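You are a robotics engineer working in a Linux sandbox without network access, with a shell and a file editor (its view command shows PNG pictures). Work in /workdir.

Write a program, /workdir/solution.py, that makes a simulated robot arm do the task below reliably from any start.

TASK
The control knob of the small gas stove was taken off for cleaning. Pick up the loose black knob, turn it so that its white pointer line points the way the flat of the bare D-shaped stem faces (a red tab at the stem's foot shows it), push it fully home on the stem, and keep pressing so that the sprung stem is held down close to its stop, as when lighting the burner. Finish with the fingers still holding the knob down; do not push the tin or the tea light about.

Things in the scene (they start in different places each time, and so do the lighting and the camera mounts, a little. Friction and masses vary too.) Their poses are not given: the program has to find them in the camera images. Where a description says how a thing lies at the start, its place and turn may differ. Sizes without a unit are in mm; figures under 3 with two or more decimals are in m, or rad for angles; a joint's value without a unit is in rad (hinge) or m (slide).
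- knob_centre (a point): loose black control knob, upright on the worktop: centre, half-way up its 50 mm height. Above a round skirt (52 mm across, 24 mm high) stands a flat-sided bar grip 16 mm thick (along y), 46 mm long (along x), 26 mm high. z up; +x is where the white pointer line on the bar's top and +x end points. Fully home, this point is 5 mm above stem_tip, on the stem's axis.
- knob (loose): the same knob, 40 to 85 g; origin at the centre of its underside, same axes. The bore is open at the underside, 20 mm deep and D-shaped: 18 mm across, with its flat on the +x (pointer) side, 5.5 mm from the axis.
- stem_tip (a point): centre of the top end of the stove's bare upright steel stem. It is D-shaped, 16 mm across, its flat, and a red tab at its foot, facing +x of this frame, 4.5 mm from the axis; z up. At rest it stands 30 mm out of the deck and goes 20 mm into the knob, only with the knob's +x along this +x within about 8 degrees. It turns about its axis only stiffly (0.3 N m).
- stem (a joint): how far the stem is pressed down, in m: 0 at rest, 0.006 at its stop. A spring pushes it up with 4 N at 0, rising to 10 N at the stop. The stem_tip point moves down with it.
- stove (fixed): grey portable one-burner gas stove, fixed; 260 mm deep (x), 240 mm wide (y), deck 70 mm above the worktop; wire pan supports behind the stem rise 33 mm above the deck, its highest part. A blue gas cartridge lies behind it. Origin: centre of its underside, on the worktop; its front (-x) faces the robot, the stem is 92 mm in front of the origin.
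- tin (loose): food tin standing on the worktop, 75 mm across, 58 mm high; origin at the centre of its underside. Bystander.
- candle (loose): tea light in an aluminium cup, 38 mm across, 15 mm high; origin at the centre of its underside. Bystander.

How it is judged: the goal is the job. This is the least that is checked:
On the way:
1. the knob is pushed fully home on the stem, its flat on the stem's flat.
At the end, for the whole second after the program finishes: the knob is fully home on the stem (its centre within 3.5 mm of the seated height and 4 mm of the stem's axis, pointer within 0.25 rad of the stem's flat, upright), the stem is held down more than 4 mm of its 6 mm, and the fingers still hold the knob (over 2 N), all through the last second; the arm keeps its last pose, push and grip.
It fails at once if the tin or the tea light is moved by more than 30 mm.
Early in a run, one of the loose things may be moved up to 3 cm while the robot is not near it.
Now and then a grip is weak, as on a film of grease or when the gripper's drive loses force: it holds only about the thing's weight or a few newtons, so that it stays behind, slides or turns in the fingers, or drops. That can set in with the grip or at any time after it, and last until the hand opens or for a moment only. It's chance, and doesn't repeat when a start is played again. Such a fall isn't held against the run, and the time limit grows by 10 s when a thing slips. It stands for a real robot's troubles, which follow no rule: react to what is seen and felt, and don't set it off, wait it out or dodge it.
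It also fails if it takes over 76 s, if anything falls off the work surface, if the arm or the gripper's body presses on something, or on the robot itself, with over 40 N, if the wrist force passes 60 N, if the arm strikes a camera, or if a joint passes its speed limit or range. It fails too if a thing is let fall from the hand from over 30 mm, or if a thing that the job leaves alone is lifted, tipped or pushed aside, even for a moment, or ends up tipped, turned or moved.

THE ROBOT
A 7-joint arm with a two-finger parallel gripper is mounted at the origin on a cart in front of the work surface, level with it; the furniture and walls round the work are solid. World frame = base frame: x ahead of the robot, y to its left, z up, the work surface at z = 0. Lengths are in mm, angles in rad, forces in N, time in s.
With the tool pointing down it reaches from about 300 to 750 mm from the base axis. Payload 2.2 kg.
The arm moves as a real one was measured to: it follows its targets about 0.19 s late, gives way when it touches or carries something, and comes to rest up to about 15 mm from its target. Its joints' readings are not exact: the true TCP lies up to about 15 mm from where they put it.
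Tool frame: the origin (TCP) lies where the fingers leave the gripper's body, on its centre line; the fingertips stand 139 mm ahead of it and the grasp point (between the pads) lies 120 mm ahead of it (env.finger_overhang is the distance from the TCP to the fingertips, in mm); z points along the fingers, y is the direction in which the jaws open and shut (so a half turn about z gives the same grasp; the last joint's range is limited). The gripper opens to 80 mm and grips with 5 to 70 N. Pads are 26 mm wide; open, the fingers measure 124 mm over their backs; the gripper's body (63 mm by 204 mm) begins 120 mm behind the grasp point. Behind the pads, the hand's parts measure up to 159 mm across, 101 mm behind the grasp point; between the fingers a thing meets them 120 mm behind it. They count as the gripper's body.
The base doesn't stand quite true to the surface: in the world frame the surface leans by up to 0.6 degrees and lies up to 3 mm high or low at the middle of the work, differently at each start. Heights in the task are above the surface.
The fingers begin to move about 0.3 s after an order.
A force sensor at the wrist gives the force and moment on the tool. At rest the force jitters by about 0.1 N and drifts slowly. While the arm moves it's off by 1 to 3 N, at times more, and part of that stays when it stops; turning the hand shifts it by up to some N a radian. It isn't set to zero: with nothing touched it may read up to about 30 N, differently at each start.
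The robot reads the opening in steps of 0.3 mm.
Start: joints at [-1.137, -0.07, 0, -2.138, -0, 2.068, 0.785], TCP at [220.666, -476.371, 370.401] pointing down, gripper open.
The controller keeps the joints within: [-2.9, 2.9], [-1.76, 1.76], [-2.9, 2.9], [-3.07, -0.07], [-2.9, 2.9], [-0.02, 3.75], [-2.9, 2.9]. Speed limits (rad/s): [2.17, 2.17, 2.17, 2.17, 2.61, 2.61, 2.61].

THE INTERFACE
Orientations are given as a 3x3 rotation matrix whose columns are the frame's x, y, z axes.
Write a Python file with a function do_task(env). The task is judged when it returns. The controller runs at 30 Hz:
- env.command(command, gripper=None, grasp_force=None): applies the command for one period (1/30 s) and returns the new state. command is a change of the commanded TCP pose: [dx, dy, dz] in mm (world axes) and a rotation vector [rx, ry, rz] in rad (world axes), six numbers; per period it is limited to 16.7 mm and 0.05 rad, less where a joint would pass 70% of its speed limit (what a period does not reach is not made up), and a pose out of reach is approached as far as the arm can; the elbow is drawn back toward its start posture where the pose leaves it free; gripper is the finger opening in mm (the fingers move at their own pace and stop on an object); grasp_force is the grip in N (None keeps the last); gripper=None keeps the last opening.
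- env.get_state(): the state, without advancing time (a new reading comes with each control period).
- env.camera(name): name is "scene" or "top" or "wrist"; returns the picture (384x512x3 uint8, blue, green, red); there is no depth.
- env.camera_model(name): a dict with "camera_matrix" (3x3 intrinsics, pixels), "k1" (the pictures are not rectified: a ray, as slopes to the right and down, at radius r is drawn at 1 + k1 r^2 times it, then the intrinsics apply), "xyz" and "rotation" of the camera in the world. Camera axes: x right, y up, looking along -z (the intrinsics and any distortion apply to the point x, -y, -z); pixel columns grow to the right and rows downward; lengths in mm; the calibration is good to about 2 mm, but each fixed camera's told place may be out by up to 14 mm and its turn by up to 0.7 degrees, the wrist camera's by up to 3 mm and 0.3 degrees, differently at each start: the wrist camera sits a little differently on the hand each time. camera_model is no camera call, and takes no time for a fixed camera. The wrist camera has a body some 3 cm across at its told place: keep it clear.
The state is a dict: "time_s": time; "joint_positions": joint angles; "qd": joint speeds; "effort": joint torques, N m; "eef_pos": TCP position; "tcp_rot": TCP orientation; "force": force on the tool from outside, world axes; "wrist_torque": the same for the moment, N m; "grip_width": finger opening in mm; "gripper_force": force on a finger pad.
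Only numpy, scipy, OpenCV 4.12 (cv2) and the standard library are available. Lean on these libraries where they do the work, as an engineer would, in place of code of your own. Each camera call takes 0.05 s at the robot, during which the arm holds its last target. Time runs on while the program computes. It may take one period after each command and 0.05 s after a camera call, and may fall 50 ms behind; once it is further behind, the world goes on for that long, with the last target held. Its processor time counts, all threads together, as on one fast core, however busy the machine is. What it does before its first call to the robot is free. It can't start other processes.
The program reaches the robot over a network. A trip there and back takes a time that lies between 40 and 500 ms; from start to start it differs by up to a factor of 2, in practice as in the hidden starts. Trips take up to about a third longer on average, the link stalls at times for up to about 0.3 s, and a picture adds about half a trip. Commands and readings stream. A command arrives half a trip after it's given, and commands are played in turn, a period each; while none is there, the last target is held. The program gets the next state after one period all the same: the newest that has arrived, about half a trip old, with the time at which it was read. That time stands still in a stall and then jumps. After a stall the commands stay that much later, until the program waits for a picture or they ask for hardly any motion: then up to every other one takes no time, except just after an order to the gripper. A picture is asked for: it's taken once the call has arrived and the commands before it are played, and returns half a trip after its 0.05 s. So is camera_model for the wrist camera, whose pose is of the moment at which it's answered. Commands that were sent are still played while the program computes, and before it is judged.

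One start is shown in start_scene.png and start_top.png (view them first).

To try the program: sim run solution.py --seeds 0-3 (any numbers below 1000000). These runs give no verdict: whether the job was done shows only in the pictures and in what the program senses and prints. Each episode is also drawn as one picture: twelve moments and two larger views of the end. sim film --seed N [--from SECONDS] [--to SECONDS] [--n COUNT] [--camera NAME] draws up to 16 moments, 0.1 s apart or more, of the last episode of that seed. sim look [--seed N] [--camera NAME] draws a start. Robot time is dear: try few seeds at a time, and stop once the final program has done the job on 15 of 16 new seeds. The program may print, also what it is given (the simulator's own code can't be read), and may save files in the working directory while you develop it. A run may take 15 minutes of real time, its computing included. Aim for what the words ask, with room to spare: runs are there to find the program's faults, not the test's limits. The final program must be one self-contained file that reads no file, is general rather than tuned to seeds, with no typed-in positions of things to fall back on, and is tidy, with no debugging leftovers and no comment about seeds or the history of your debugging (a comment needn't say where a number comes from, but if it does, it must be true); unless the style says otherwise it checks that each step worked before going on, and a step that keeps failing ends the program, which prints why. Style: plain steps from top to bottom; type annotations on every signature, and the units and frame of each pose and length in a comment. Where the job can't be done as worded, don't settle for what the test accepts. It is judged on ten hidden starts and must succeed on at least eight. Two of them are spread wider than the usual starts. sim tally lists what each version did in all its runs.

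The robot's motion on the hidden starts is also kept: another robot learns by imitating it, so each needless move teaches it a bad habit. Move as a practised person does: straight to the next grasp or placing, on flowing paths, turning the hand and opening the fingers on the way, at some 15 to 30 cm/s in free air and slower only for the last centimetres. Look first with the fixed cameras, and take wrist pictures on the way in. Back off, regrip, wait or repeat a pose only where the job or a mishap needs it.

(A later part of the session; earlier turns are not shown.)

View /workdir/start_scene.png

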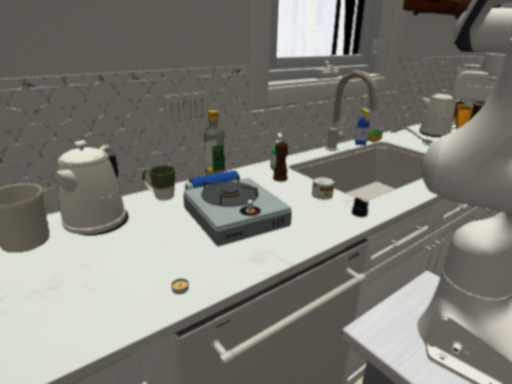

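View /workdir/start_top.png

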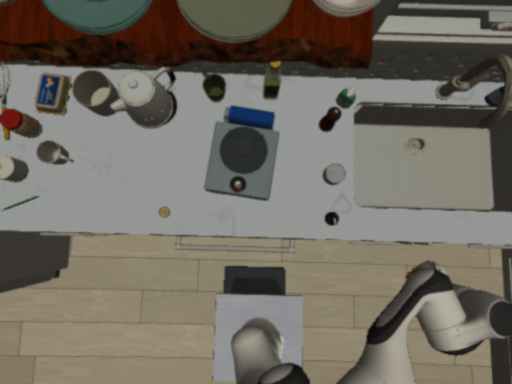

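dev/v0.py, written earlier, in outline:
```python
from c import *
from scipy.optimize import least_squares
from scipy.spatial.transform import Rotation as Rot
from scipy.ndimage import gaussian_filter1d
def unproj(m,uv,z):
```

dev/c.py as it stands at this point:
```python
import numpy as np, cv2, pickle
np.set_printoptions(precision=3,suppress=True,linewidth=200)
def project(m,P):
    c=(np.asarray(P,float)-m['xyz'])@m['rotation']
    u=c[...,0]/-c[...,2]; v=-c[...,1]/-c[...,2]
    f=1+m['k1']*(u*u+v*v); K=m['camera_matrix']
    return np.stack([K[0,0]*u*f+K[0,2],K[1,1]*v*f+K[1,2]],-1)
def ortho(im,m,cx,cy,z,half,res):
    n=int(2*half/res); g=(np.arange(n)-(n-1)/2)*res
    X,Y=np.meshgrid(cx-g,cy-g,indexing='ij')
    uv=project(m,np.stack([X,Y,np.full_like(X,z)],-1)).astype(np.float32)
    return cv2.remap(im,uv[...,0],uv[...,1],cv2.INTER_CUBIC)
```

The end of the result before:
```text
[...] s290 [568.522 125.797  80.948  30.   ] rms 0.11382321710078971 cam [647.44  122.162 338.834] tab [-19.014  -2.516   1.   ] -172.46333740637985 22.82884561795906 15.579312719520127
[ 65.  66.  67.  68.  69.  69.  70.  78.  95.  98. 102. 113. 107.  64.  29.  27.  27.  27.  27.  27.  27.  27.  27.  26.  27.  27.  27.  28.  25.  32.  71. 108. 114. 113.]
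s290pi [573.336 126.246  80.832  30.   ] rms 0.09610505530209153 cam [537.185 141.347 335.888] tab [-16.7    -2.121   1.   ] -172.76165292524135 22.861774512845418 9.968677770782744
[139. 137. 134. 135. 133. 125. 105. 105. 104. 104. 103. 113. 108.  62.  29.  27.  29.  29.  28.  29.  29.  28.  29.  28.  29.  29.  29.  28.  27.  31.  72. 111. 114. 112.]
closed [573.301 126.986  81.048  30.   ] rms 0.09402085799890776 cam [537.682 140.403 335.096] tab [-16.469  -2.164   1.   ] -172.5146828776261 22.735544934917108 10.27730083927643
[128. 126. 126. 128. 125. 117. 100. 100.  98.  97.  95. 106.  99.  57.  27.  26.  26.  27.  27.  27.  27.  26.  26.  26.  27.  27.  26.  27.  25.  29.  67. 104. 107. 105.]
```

```bash
cd /workdir/dev; cat > v1.py <<'E'
from v0 import *
def model(x0=1.,hw=3.5,R0=26,R1=26):
    P=[];T=[];kind=[]
    a=np.linspace(0,2*np.pi,90,endpoint=False); C=np.c_[np.cos(a),np.sin(a),0*a]; Tn=np.c_[-np.sin(a),np.cos(a),0*a]
    for z,R in((0,R0),(24,R1)): P.append(C*R+[0,0,z]);T.append(Tn);kind+= [0]*90
    def seg(a,b,k):
        a,b=np.array(a,float),np.array(b,float); L=np.linalg.norm(b-a); n=max(2,int(L/1.5)); t=np.linspace(1.5,L-1.5,n)/L
        P.append(a+(b-a)*t[:,None]);T.append(np.tile((b-a)/L,(n,1)));kind.extend([k]*n)
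    c=[(23,8),(-23,8),(-23,-8),(23,-8)]
    for i in range(4): seg((*c[i],50),(*c[(i+1)%4],50),0); seg((*c[i],24),(*c[i],50),0)
    seg((x0,hw,50),(23,hw,50),1);seg((23,-hw,50),(x0,-hw,50),1);seg((x0,-hw,50),(x0,hw,50),2)
    return np.vstack(P),np.vstack(T),np.array(kind)
P,T,kind=model()
def tf(p,P): return P@Rot.from_euler('z',p[3]).as_matrix().T+p[:3]
out=[]
for i,uv0,z0,yaw in [(0,(260,175),10,3.25),(1,(262,182),10,3.25),(2,(264,197),10,3.25),(3,(470,172),10,3.25)]:
    tag,im,m,s,cur=pics[i]; g=im.astype(np.float32).mean(2); p=np.r_[unproj(m,[uv0],z0+8)[0]-[0,0,8],yaw]
    for rng in (4,3,2,1.5):
        uv=project(m,tf(p,P)); t=project(m,tf(p,P+T*.1))-uv; n=np.c_[t[:,1],-t[:,0]]; n/=np.linalg.norm(n,axis=1)[:,None]
        h1=cv2.convexHull(uv[:180].astype(np.float32)); box=np.array([[x,y,z] for x in(-23,23) for y in(-8,8) for z in (24,50)]);h2=cv2.convexHull(project(m,tf(p,box)).astype(np.float32))
        ins=lambda q:np.array([max(cv2.pointPolygonTest(h,tuple(a),False) for h in(h1,h2))>0 for a in q])
        a,b=ins(uv+n*.3),ins(uv-n*.3); n[a&(kind==0)]*=-1
        n[kind>0]*=-1
        ok=(a!=b)|(kind>0)
        e,b=edges(g,uv,n,rng); ok&=b>12
        q=np.clip(np.round(uv+2*n).astype(int),0,[511,383]); col=im[q[:,1],q[:,0]].astype(int); ok&=col[:,2]-col[:,0]<18
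        w=ok&(kind<2)
        r=least_squares(lambda p:((project(m,tf(p,P[w]))-e[w])*n[w]).sum(1),p,loss='cauchy',f_scale=.3); p=r.x
    res=((e-project(m,tf(p,P)))*n).sum(1)
    print(tag,p,m['xyz'],w.sum(),np.median(abs(r.fun)),[np.median(res[ok&k]).round(2) for k in (np.arange(len(P))<90,(np.arange(len(P))//90==1),(np.arange(len(P))>=180)&(kind==0),kind==1,kind==2)])
    o=np.array(uv0)-45; big=cv2.resize(np.clip(cv2.getRectSubPix(im,(90,90),(uv0[0]-.5,uv0[1]-.5))*2.,0,255).astype(np.uint8),None,fx=8,fy=8,interpolation=cv2.INTER_CUBIC)
    for a in project(m,tf(p,P[ok])): cv2.circle(big,tuple(np.round((a-o+.5)*8-.5).astype(int).tolist()),1,(0,255,0),-1)
    out.append(big)
cv2.imwrite('../m.png',np.vstack([np.hstack(out[:2]),np.hstack(out[2:])]))
E
python3 v1.py
```

View /workdir/m.png

```text
k330 [ 616.883 -212.053  -12.968    3.213] [ 693.706 -186.591  378.312] 145 0.2154826117864649 [np.float64(0.02), np.float64(-0.06), np.float64(0.28), np.float64(0.06), np.float64(0.61)]
k260 [ 616.668 -209.813   -9.575    3.211] [ 696.772 -187.577  306.142] 137 0.19395019476296732 [np.float64(0.05), np.float64(-0.03), np.float64(0.15), np.float64(0.17), np.float64(0.96)]
k210 [ 616.378 -209.009   -6.949    3.204] [ 696.393 -187.426  257.547] 122 0.2236546485486678 [np.float64(0.13), np.float64(-0.02), np.float64(0.03), np.float64(0.43), np.float64(nan)]
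s380 [ 612.091 -219.217   -2.695    3.267] [655.179 124.318 424.562] 161 0.2746257346886798 [np.float64(0.09), np.float64(-0.66), np.float64(-0.18), np.float64(0.07), np.float64(-0.21)]
numpy/_core/fromnumeric.py:3860: RuntimeWarning: Mean of empty slice.
  return _methods._mean(a, axis=axis, dtype=dtype,
numpy/_core/_methods.py:144: RuntimeWarning: invalid value encountered in scalar divide
  ret = ret.dtype.type(ret / rcount)
```

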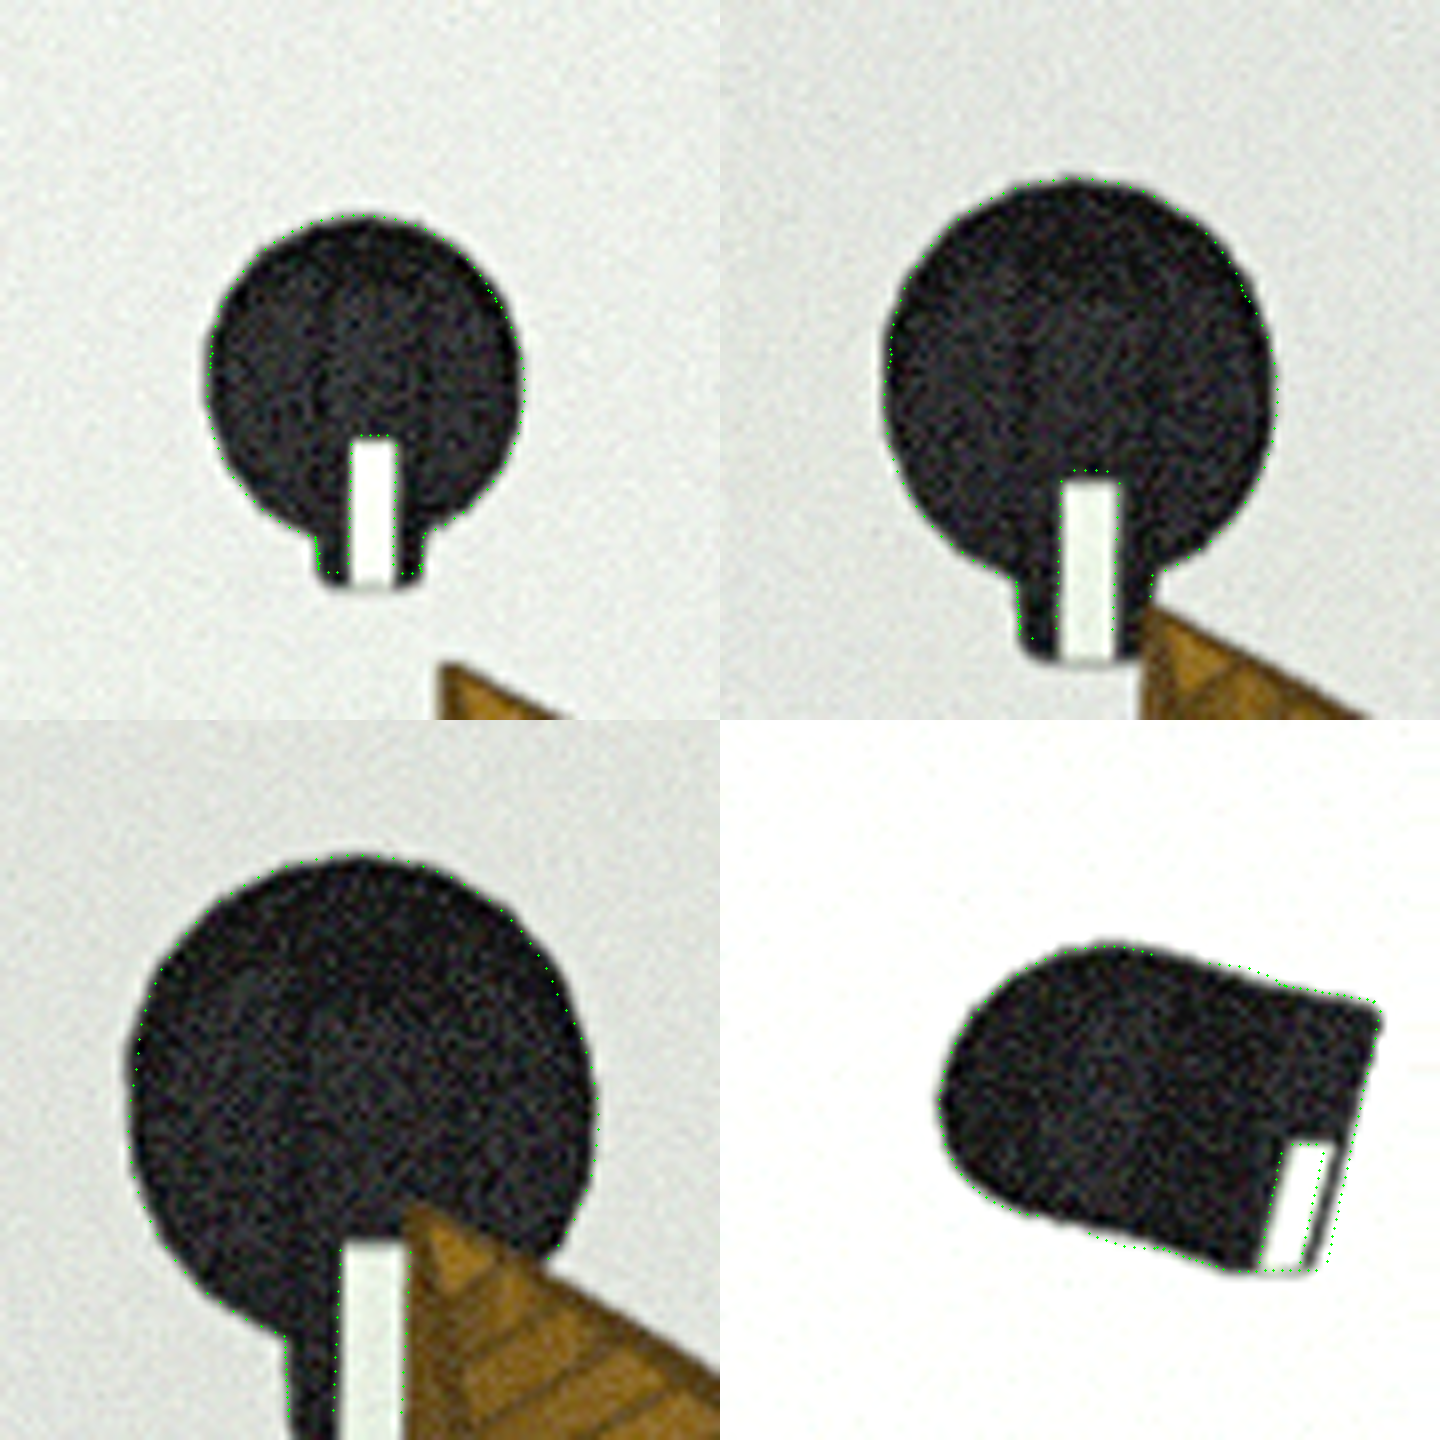

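```bash
cd /workdir/dev; cat > v2.py <<'E'
from v0 import *
def model(sh):
    R0,zb,R1,L,W,x0,hw=sh
    P=[];T=[];kind=[]
    a=np.linspace(0,2*np.pi,90,endpoint=False); C=np.c_[np.cos(a),np.sin(a),0*a]; Tn=np.c_[-np.sin(a),np.cos(a),0*a]
    for z,R in((0,R0),(zb,R0),(24,R1)): P.append(C*R+[0,0,z]);T.append(Tn);kind+= [0]*90
    def seg(a,b,k,n,m=3):
        a,b=np.array(a,float),np.array(b,float); L=np.linalg.norm(b-a); t=np.linspace(m,L-m,n)/L
        P.append(a+(b-a)*t[:,None]);T.append(np.tile((b-a)/L,(n,1)));kind.extend([k]*n)
    c=[(L,W),(-L,W),(-L,-W),(L,-W)]
    for i in range(4): seg((*c[i],50),(*c[(i+1)%4],50),0,8 if i%2 else 24)
    seg((x0,hw,50.3),(23,hw,50.3),1,12,1.5);seg((23,-hw,50.3),(x0,-hw,50.3),1,12,1.5);seg((x0,-hw,50.3),(x0,hw,50.3),2,4,1.5)
    return np.vstack(P),np.vstack(T),np.array(kind)
def tf(p,P): return P@Rot.from_euler('z',p[3]).as_matrix().T+p[:3]
def meas(im,m,p,sh,rng):
        P,T,kind=model(sh); g=im.astype(np.float32).mean(2)
        uv=project(m,tf(p,P)); t=project(m,tf(p,P+T*.1))-uv; n=np.c_[t[:,1],-t[:,0]]; n/=np.linalg.norm(n,axis=1)[:,None]
        h1=cv2.convexHull(uv[:270].astype(np.float32)); box=np.array([[x,y,z] for x in(-sh[3],sh[3]) for y in(-sh[4],sh[4]) for z in (24,50)]);h2=cv2.convexHull(project(m,tf(p,box)).astype(np.float32))
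        ins=lambda q:np.array([max(cv2.pointPolygonTest(h,tuple(a),False) for h in(h1,h2))>0 for a in q])
        a,b=ins(uv+n*.1),ins(uv-n*.1); n[a&(kind==0)]*=-1
        n[kind>0]*=-1
        ok=(a!=b)|(kind>0)
        e,b=edges(g,uv,n,rng); ok&=b>12
        q=np.clip(np.round(uv+2*n).astype(int),0,[511,383]); col=im[q[:,1],q[:,0]].astype(int); ok&=col[:,2]-col[:,0]<18
        return ok,e,n
def joint(data,sh,free):
    ps=np.array([d[2] for d in data]); sh=np.array(sh,float)
    for rng in (3,2,2,1.5,1.5,1.5):
        M=[meas(d[0],d[1],p,sh,rng) for d,p in zip(data,ps)]
        def f(x):
            s=sh.copy(); s[free]=x[:len(free)]; P=model(s)[0]
            return np.concatenate([((project(d[1],tf(p,P[w]))-e[w])*n[w]).sum(1) for d,p,(w,e,n) in zip(data,x[len(free):].reshape(-1,4),M)])
        r=least_squares(f,np.r_[sh[free],ps.ravel()],loss='cauchy',f_scale=.3); sh[free]=r.x[:len(free)]; ps=r.x[len(free):].reshape(-1,4)
    print(sh,np.median(abs(r.fun)));print(ps); return sh,ps,M
if __name__=='__main__':
  data=[(pics[i][1],pics[i][2],np.array(p)) for i,p in enumerate([[616.9,-209,3,3.21],[616.7,-208,3,3.21],[616.4,-208,3,3.21],[612,-215,2,3.24]])]
  for zb in(.5,4,8): sh,ps,M=joint(data,[26,zb,23,23,8,2,3.5],[2,3,4,5,6])
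  sh,ps,M=joint(data,[26,4,23,23,8,2,3.5],[1,2,3,4,5,6])
  out=[]
  for d,p,(ok,e,n) in zip(data,ps,M):
    im,m=d[:2]; uv0=project(m,p[:3]+[0,0,25]).round()
    o=np.array(uv0)-45; big=cv2.resize(np.clip(cv2.getRectSubPix(im,(90,90),(uv0[0]-.5,uv0[1]-.5))*2.,0,255).astype(np.uint8),None,fx=8,fy=8,interpolation=cv2.INTER_CUBIC)
    for a in project(m,tf(p,model(sh)[0][ok])): cv2.circle(big,tuple(np.round((a-o+.5)*8-.5).astype(int).tolist()),1,(0,255,0),-1)
    out.append(big)
  cv2.imwrite('../m.png',np.vstack([np.hstack(out[:2]),np.hstack(out[2:])]))
E
python3 v2.py
```

View /workdir/m.png

```text
[26.     0.5   23.39  22.407  6.684 -0.103  3.174] 0.1544425973787582
[[ 619.213 -211.278    6.604    3.192]
 [ 619.39  -209.014    7.167    3.199]
 [ 619.436 -208.184    8.449    3.188]
 [ 612.955 -215.307    2.525    3.219]]
[26.     4.    24.096 24.099  6.628  0.633  3.201] 0.1598113963141652
[[ 618.689 -211.388    1.559    3.206]
 [ 618.816 -209.124    2.95     3.21 ]
 [ 618.65  -208.343    4.394    3.2  ]
 [ 612.917 -214.954    2.945    3.218]]
[26.     8.    24.113 24.068  6.694  0.656  3.208] 0.15766211719521567
[[ 618.547 -211.443    0.732    3.206]
 [ 618.756 -209.144    2.755    3.21 ]
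 [ 618.574 -208.392    4.09     3.199]
 [ 612.859 -215.407    2.379    3.22 ]]
[26.    12.232 24.323 24.219  6.793  0.813  3.216] 0.14903790060529412
[[ 618.243 -211.534   -1.442    3.211]
 [ 618.418 -209.233    0.977    3.213]
 [ 618.265 -208.477    2.611    3.201]
 [ 612.791 -215.987    1.644    3.223]]
```

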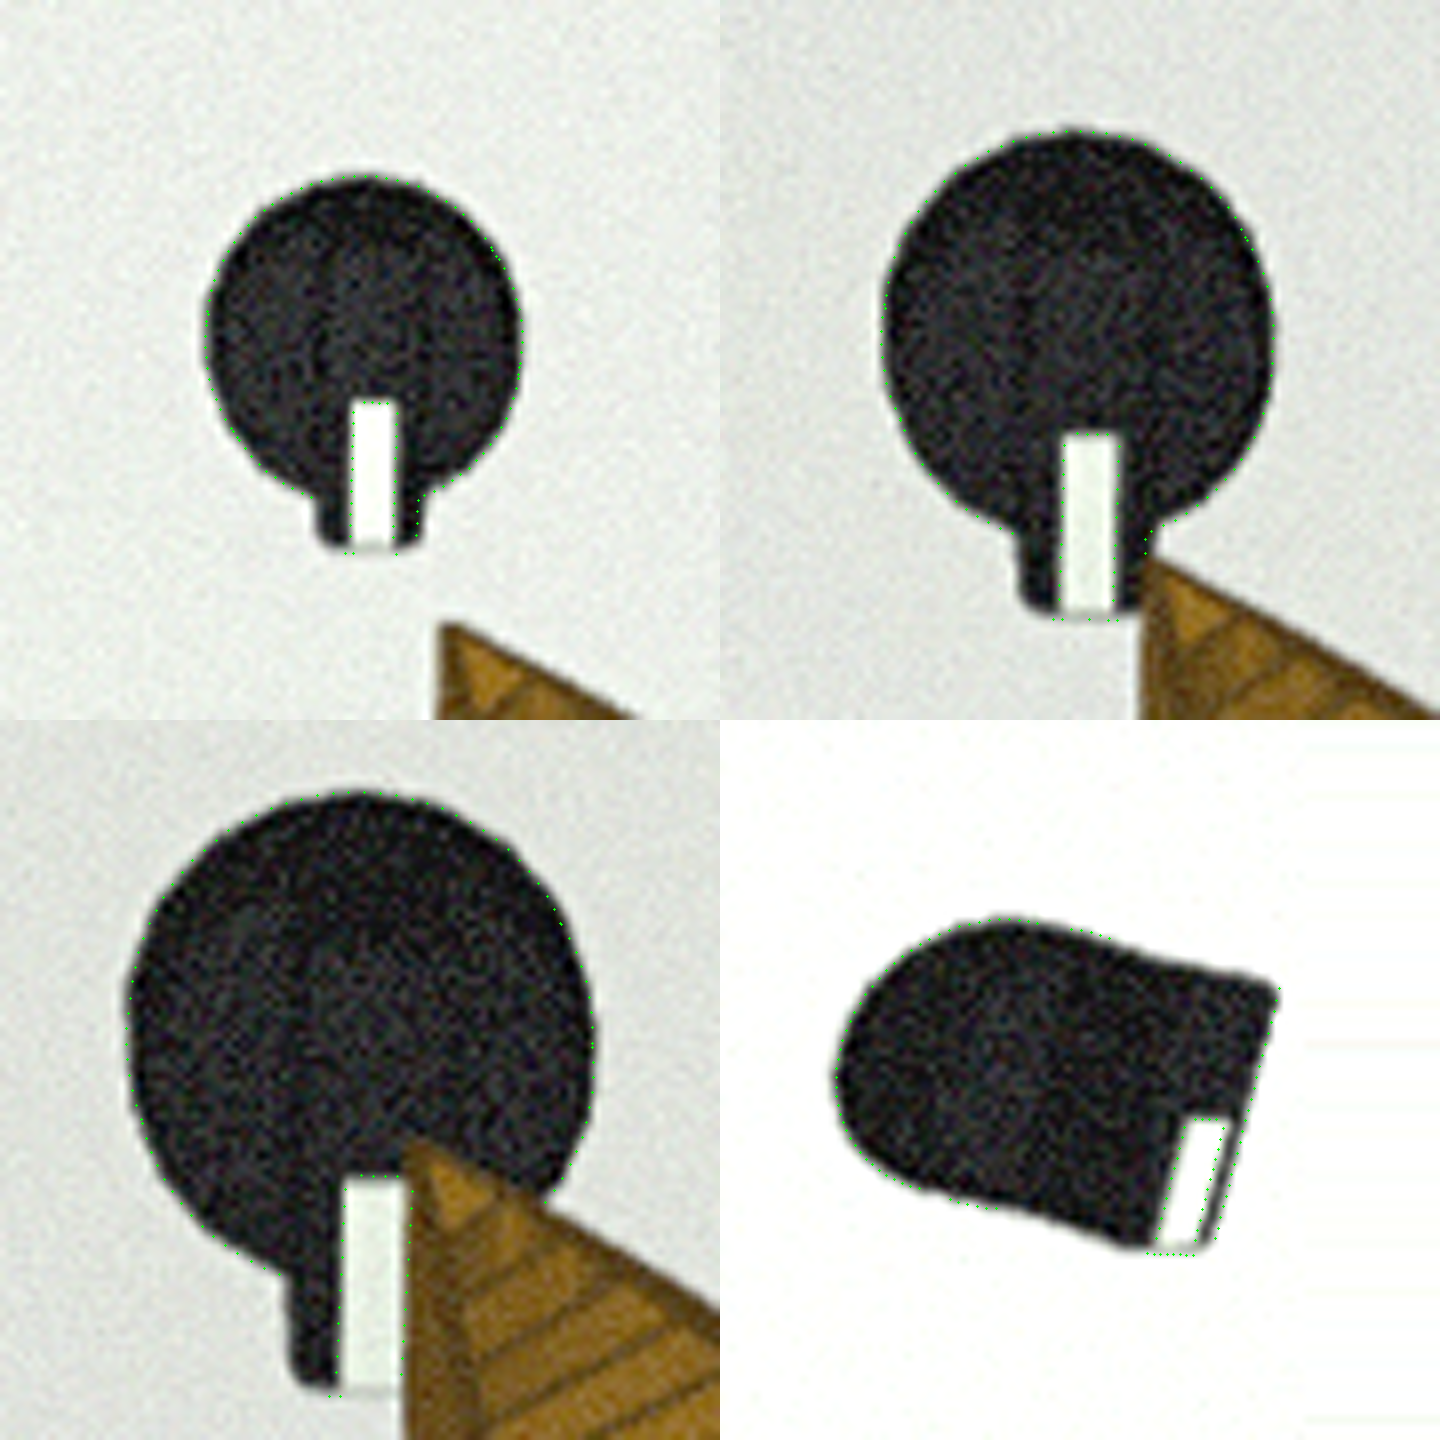

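```bash
cd /workdir; cat > dev/lib.py <<'E'
import numpy as np, cv2, pickle, time
from scipy.spatial.transform import Rotation as Rot
def down(yaw,pitch=0):
    c,s=np.cos(yaw),np.sin(yaw); return np.array([[c,s,0],[s,-c,0],[0,0,-1.]])@Rot.from_euler('y',pitch).as_matrix()
class A:
    def __init__(s,env): s.env=env; s.cur=np.array([220.666,-476.371,370.401,-1.137,0]); s.log=[]; s.pics=[]; s.s=env.get_state(); np.set_printoptions(precision=2,suppress=True)
    def step(s,p,g=None,f=None):
        d=p-s.cur; rv=Rot.from_matrix(down(*p[3:])@down(*s.cur[3:]).T).as_rotvec()
        s.s=s.env.command([*d[:3],*rv],g,f); s.cur=p.copy(); s.log.append((s.cur.copy(),s.s)); return s.s
    def move(s,p,T,g=None,f=None):
        p=np.array(p,float); a=s.cur.copy(); n=int(T*30)
        for i in range(1,n+1):
            t=i/n; s.step(a+(p-a)*(t*t*(3-2*t)),g,f)
    def wait(s,T,g=None,f=None):
        for i in range(int(T*30)): s.step(s.cur,g,f)
    def pic(s,tag):
        s0=s.env.get_state(); im=s.env.camera('wrist'); s1=s.s=s.env.get_state(); s.pics.append((tag,im,s0,s1))
        print(tag,s1['time_s'],s.cur,s1['eef_pos']+139*s1['tcp_rot'][:,2],s1['force'],s1['grip_width'],s1['gripper_force'])
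    def tip(s,L=139): return s.s['eef_pos']+L*s.s['tcp_rot'][:,2]
E
cat dev/lib.py > p2.py; cat >> p2.py <<'E'
def do_task(env):
    a=A(env); k=np.array([618.5,-209,25]); st=np.array([569,125,110])
    def side(c,yaw,pitch,d):
        R=down(yaw,pitch); return [*(c-d*R[:,2]-15*R[:,0]),yaw,pitch]
    a.move([600,-230,330,1.0,0],2.8,80)
    a.move(side(k,-1.3,-.8,165)+np.array([0,0,120,0,0]) if False else [600,-230,330,1.0,0],.1)
    a.move(side(k,2.9,-.75,175)+np.array([0,0,60,0,0]),3.2); a.move(side(k,2.9,-.75,175),1); a.wait(1.2); a.pic('side')
    a.move([600,-209,260,3.2,0],2.2,36); a.move([620,-207,230,3.2,0],1); a.wait(1.2); a.pic('above')
    a.move([620,-207,185,3.2,0],1); a.wait(1.2); a.pic('low')
    f0=a.s['force'].copy()
    for i in range(150):
        a.step(a.cur-[0,0,.3,0,0])
        if a.s['force'][2]-f0[2]>4: break
    a.wait(.8); a.pic('touch')
    a.move(a.cur+[0,0,12,0,0],.5); a.wait(1); a.pic('pre'); a.wait(1.2,0,40); a.pic('grasp')
    a.move(a.cur+[0,0,140,0,0],1.2); a.wait(1); a.pic('lifted')
    a.move([629,130,305,3.27,0],2); a.wait(1.3); a.pic('stem')
    a.move([569,125,295,3.27,0],1); a.wait(1.3); a.pic('over')
    f0=a.s['force'].copy()
    for i in range(250):
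        a.step(a.cur-[0,0,.4,0,0])
        if a.s['force'][2]-f0[2]>12: break
    a.wait(1); a.pic('down')
    pickle.dump((a.log,a.pics),open('dev/p2.pkl','wb'))
E
sim run p2.py --seeds 0; cd dev; python3 -c "
from c import *
log,pics=pickle.load(open('p2.pkl','rb'))
im=[cv2.resize(np.clip(p[1][100:290,140:330]*1.8,0,255).astype(np.uint8),None,fx=2.5,fy=2.5,interpolation=cv2.INTER_CUBIC) for p in pics]; im+=[im[0]*0]*2
im[-1]=cv2.resize(pics[0][1],im[0].shape[:2])
cv2.imwrite('../m.png',np.vstack([np.hstack(im[:4]),np.hstack(im[4:8]),np.hstack(im[8:12])]))
"
```

View /workdir/m.png

```text
seed 0: ran (42.08 s)
  peaks (forces smoothed over 0.04 s; joint_speed as a share of its limit): {'wrist_N': 14.55, 'joint_speed': 0.7}
  printed:
    side 8.575 [ 513.33 -183.09  163.27    2.9    -0.75] [ 608.59 -211.42   69.06] [  6.08  -1.53 -11.14] 80.004 0.0
    above 13.35 [ 620.  -207.   230.     3.2    0. ] [ 619.2  -215.39   89.37] [  7.9   -0.74 -13.96] 35.934 0.0
    low 15.875 [ 620.  -207.   185.     3.2    0. ] [ 620.19 -216.44   60.23] [ 5.74 -0.13 -5.74] 35.934 4.169039254120435
    touch 18.2917 [ 620.  -207.   174.2    3.2    0. ] [ 620.33 -216.37   59.71] [ 4.03  0.51 -0.25] 35.934 7.006459631666075
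    pre 20.1833 [ 620.  -207.   186.2    3.2    0. ] [ 620.43 -216.32   60.35] [ 5.8  -0.09 -6.41] 35.934 3.908985833186307
    grasp 21.7333 [ 620.  -207.   186.2    3.2    0. ] [ 622.26 -214.18   60.04] [  7.7    0.51 -10.6 ] 0.339 1.7410631450316316
    lifted 24.3917 [ 620.  -207.   326.2    3.2    0. ] [ 625.58 -218.64  187.81] [  7.82  -0.6  -14.04] 0.339 0.0
    stem 28.1917 [629.   130.   305.     3.27   0.  ] [627.15 120.3  169.23] [  7.79  -0.13 -14.02] 0.339 0.0
    over 31.0333 [569.   125.   295.     3.27   0.  ] [575.28 113.8  157.15] [  8.06  -0.05 -13.91] 0.339 0.0
    down 40.6583 [569.   125.   195.     3.27   0.  ] [575.55 104.54  80.69] [ 6.71 -4.79 -2.54] 0.339 6.216662615283184
seed 0 drawn, picture: /workdir/pics/film_4_0.png
1 run
```

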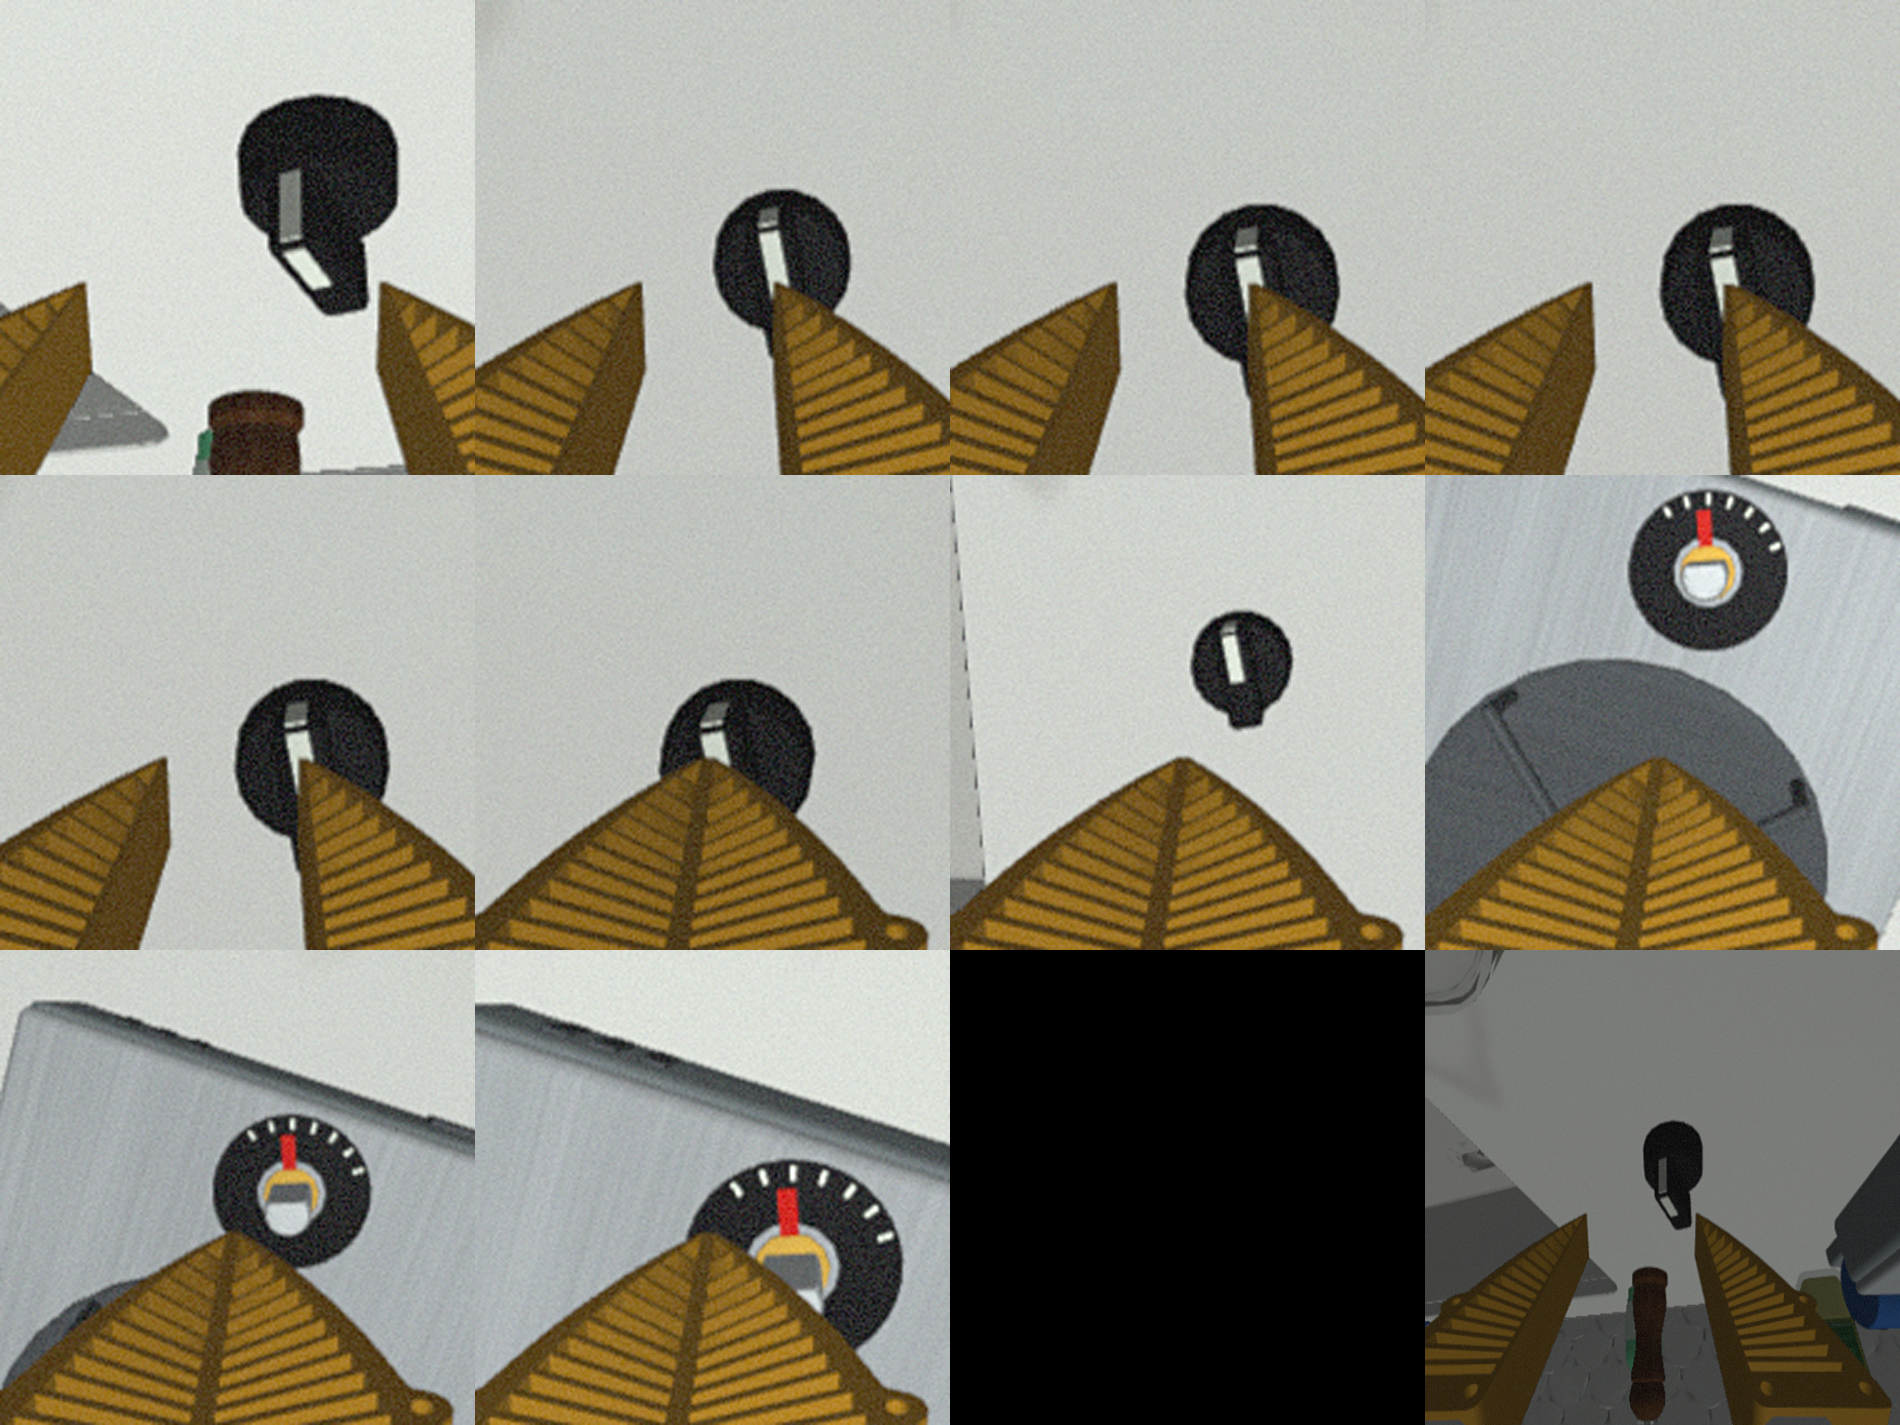

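```bash
cd /workdir/dev; cat > v3.py <<'E'
from v2 import *
import lib
log2,pics2=pickle.load(open('p2.pkl','rb'))
m0=pics[-1][2]; s0=pics[-1][3]
tc=np.array([77.155,12.28,-46.225]); Rc=s0['tcp_rot'].T@m0['rotation']
def cam(s): return dict(m0,xyz=s['eef_pos']+s['tcp_rot']@tc,rotation=s['tcp_rot']@Rc)
if __name__=='__main__':
  for t,im,a,b in pics2: print(t,Rot.from_matrix(b['tcp_rot']@np.diag([1,-1,-1])).as_euler('zyx',degrees=True),b['joint_positions'])
  data=[]
  for i,uv in [(0,(267,160)),(1,(263,200)),(2,(265,210)),(6,(267,172))]:
    m=cam(pics2[i][3]); data.append((pics2[i][1],m,np.r_[unproj(m,[uv],18)[0]-[0,0,9],3.25]))
  data+=[(pics[i][1],pics[i][2],np.array(p)) for i,p in enumerate([[619.2,-211,7,3.21],[619.4,-209,7,3.21],[619.4,-208,8,3.21],[613,-215,2,3.24]])]
  sh,ps,M=joint(data,[26,1,23.4,23,7.5,0,3.2],[2,3,4,5,6])
  data=[(d[0],d[1],p) for d,p in zip(data,ps)]
  sh,ps,M=joint(data,sh,[1,2,3,4,5,6])
  out=[]
  for d,p,(ok,e,n) in zip(data,ps,M):
    im,m=d[:2]; uv0=project(m,p[:3]+[0,0,25]).round()
    o=np.array(uv0)-50; big=cv2.resize(np.clip(cv2.getRectSubPix(im,(100,100),(uv0[0]-.5,uv0[1]-.5))*2.5,0,255).astype(np.uint8),None,fx=8,fy=8,interpolation=cv2.INTER_CUBIC)
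    for a in project(m,tf(p,model(sh)[0][ok])): cv2.circle(big,tuple(np.round((a-o+.5)*8-.5).astype(int).tolist()),1,(0,0,255),-1)
    out.append(big)
  cv2.imwrite('../m.png',np.vstack([np.hstack(out[:2]),np.hstack(out[2:4])]))
  a=np.linspace(0,2*np.pi,120,endpoint=False); C=np.c_[np.cos(a),np.sin(a),0*a]
  for i,uv0 in [(7,(253,138)),(8,(257,197)),(9,(268,213))]:
    tag,im,_,s=pics2[i]; m=cam(s); g=im.astype(np.float32).mean(2)
    x=np.r_[unproj(m,[uv0],80)[0],30]
    for rng in (4,2,2):
        uv=project(m,x[:3]+C*x[3]); n=uv-project(m,x[:3]); n/=np.linalg.norm(n,axis=1)[:,None]
        e,b=edges(g,uv,n,rng); w=b>20
        r=least_squares(lambda p:((project(m,p+C*30)-e)*n).sum(1)[w],x[:3],loss='cauchy',f_scale=.3); x[:3]=r.x
    print(tag,x)
E
python3 v3.py
```

View /workdir/m.png

```text
side [156.122 -39.431 -14.894] [-1.334  0.544  0.872 -2.2   -2.316  2.931 -0.452]
above [178.599   0.86   -3.604] [-0.586  0.487  0.309 -1.78  -0.264  2.235 -2.478]
low [178.649   0.703  -3.813] [-0.411  0.514  0.109 -1.796 -0.164  2.31  -2.538]
touch [178.709   0.724  -3.771] [-0.347  0.513  0.038 -1.796 -0.116  2.313 -2.569]
pre [178.669   0.702  -3.733] [-0.326  0.512  0.015 -1.796 -0.099  2.313 -2.579]
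grasp [178.608   0.469  -3.656] [-0.315  0.512  0.006 -1.796 -0.091  2.318 -2.58 ]
lifted [178.498  -0.745  -4.339] [-0.31   0.348  0.001 -1.708 -0.079  2.09  -2.602]
stem [-176.685   -0.09    -3.157] [ 0.147  0.332  0.072 -1.77  -0.089  2.089 -2.154]
over [-176.148    0.529   -4.092] [ 0.193  0.205  0.033 -1.982 -0.089  2.161 -2.147]
down [-176.792   -0.218   -3.949] [ 0.222  0.302 -0.017 -2.066 -0.089  2.355 -2.143]
[26.     1.    23.01  21.8    6.392 -0.487  3.186] 0.16958055268689065
[[ 620.252 -188.055    6.974    9.526]
 [ 625.789 -196.587    7.351    3.26 ]
 [ 626.176 -195.561    7.095    3.27 ]
 [ 524.525 -195.073  322.094    6.649]
 [ 619.411 -211.201    8.593    3.188]
 [ 619.641 -208.942    9.027    3.195]
 [ 619.658 -208.131    9.892    3.183]
 [ 613.091 -214.339    3.814    3.213]]
[26.    11.538 23.975 23.867  6.92   0.562  3.223] 0.17171372953669986
[[ 6.236e+02 -1.887e+02  3.635e+00  9.600e+00]
 [ 6.268e+02 -1.966e+02  1.977e+00  3.277e+00]
 [ 6.270e+02 -1.955e+02  3.446e+00  3.283e+00]
 [ 3.612e+14 -9.507e+13 -7.678e+14  2.367e+14]
 [ 6.184e+02 -2.115e+02  4.116e-01  3.206e+00]
 [ 6.187e+02 -2.092e+02  2.635e+00  3.210e+00]
 [ 6.186e+02 -2.084e+02  4.304e+00  3.197e+00]
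 [ 6.127e+02 -2.162e+02  1.393e+00  3.225e+00]]
stem [573.852 126.722  80.37   30.   ]
over [574.071 126.059  81.576  30.   ]
down [573.159 127.764  81.336  30.   ]
/workdir/dev/v2.py:17: RuntimeWarning: invalid value encountered in divide
  uv=project(m,tf(p,P)); t=project(m,tf(p,P+T*.1))-uv; n=np.c_[t[:,1],-t[:,0]]; n/=np.linalg.norm(n,axis=1)[:,None]
/workdir/dev/v2.py:24: RuntimeWarning: invalid value encountered in cast
  q=np.clip(np.round(uv+2*n).astype(int),0,[511,383]); col=im[q[:,1],q[:,0]].astype(int); ok&=col[:,2]-col[:,0]<18
```

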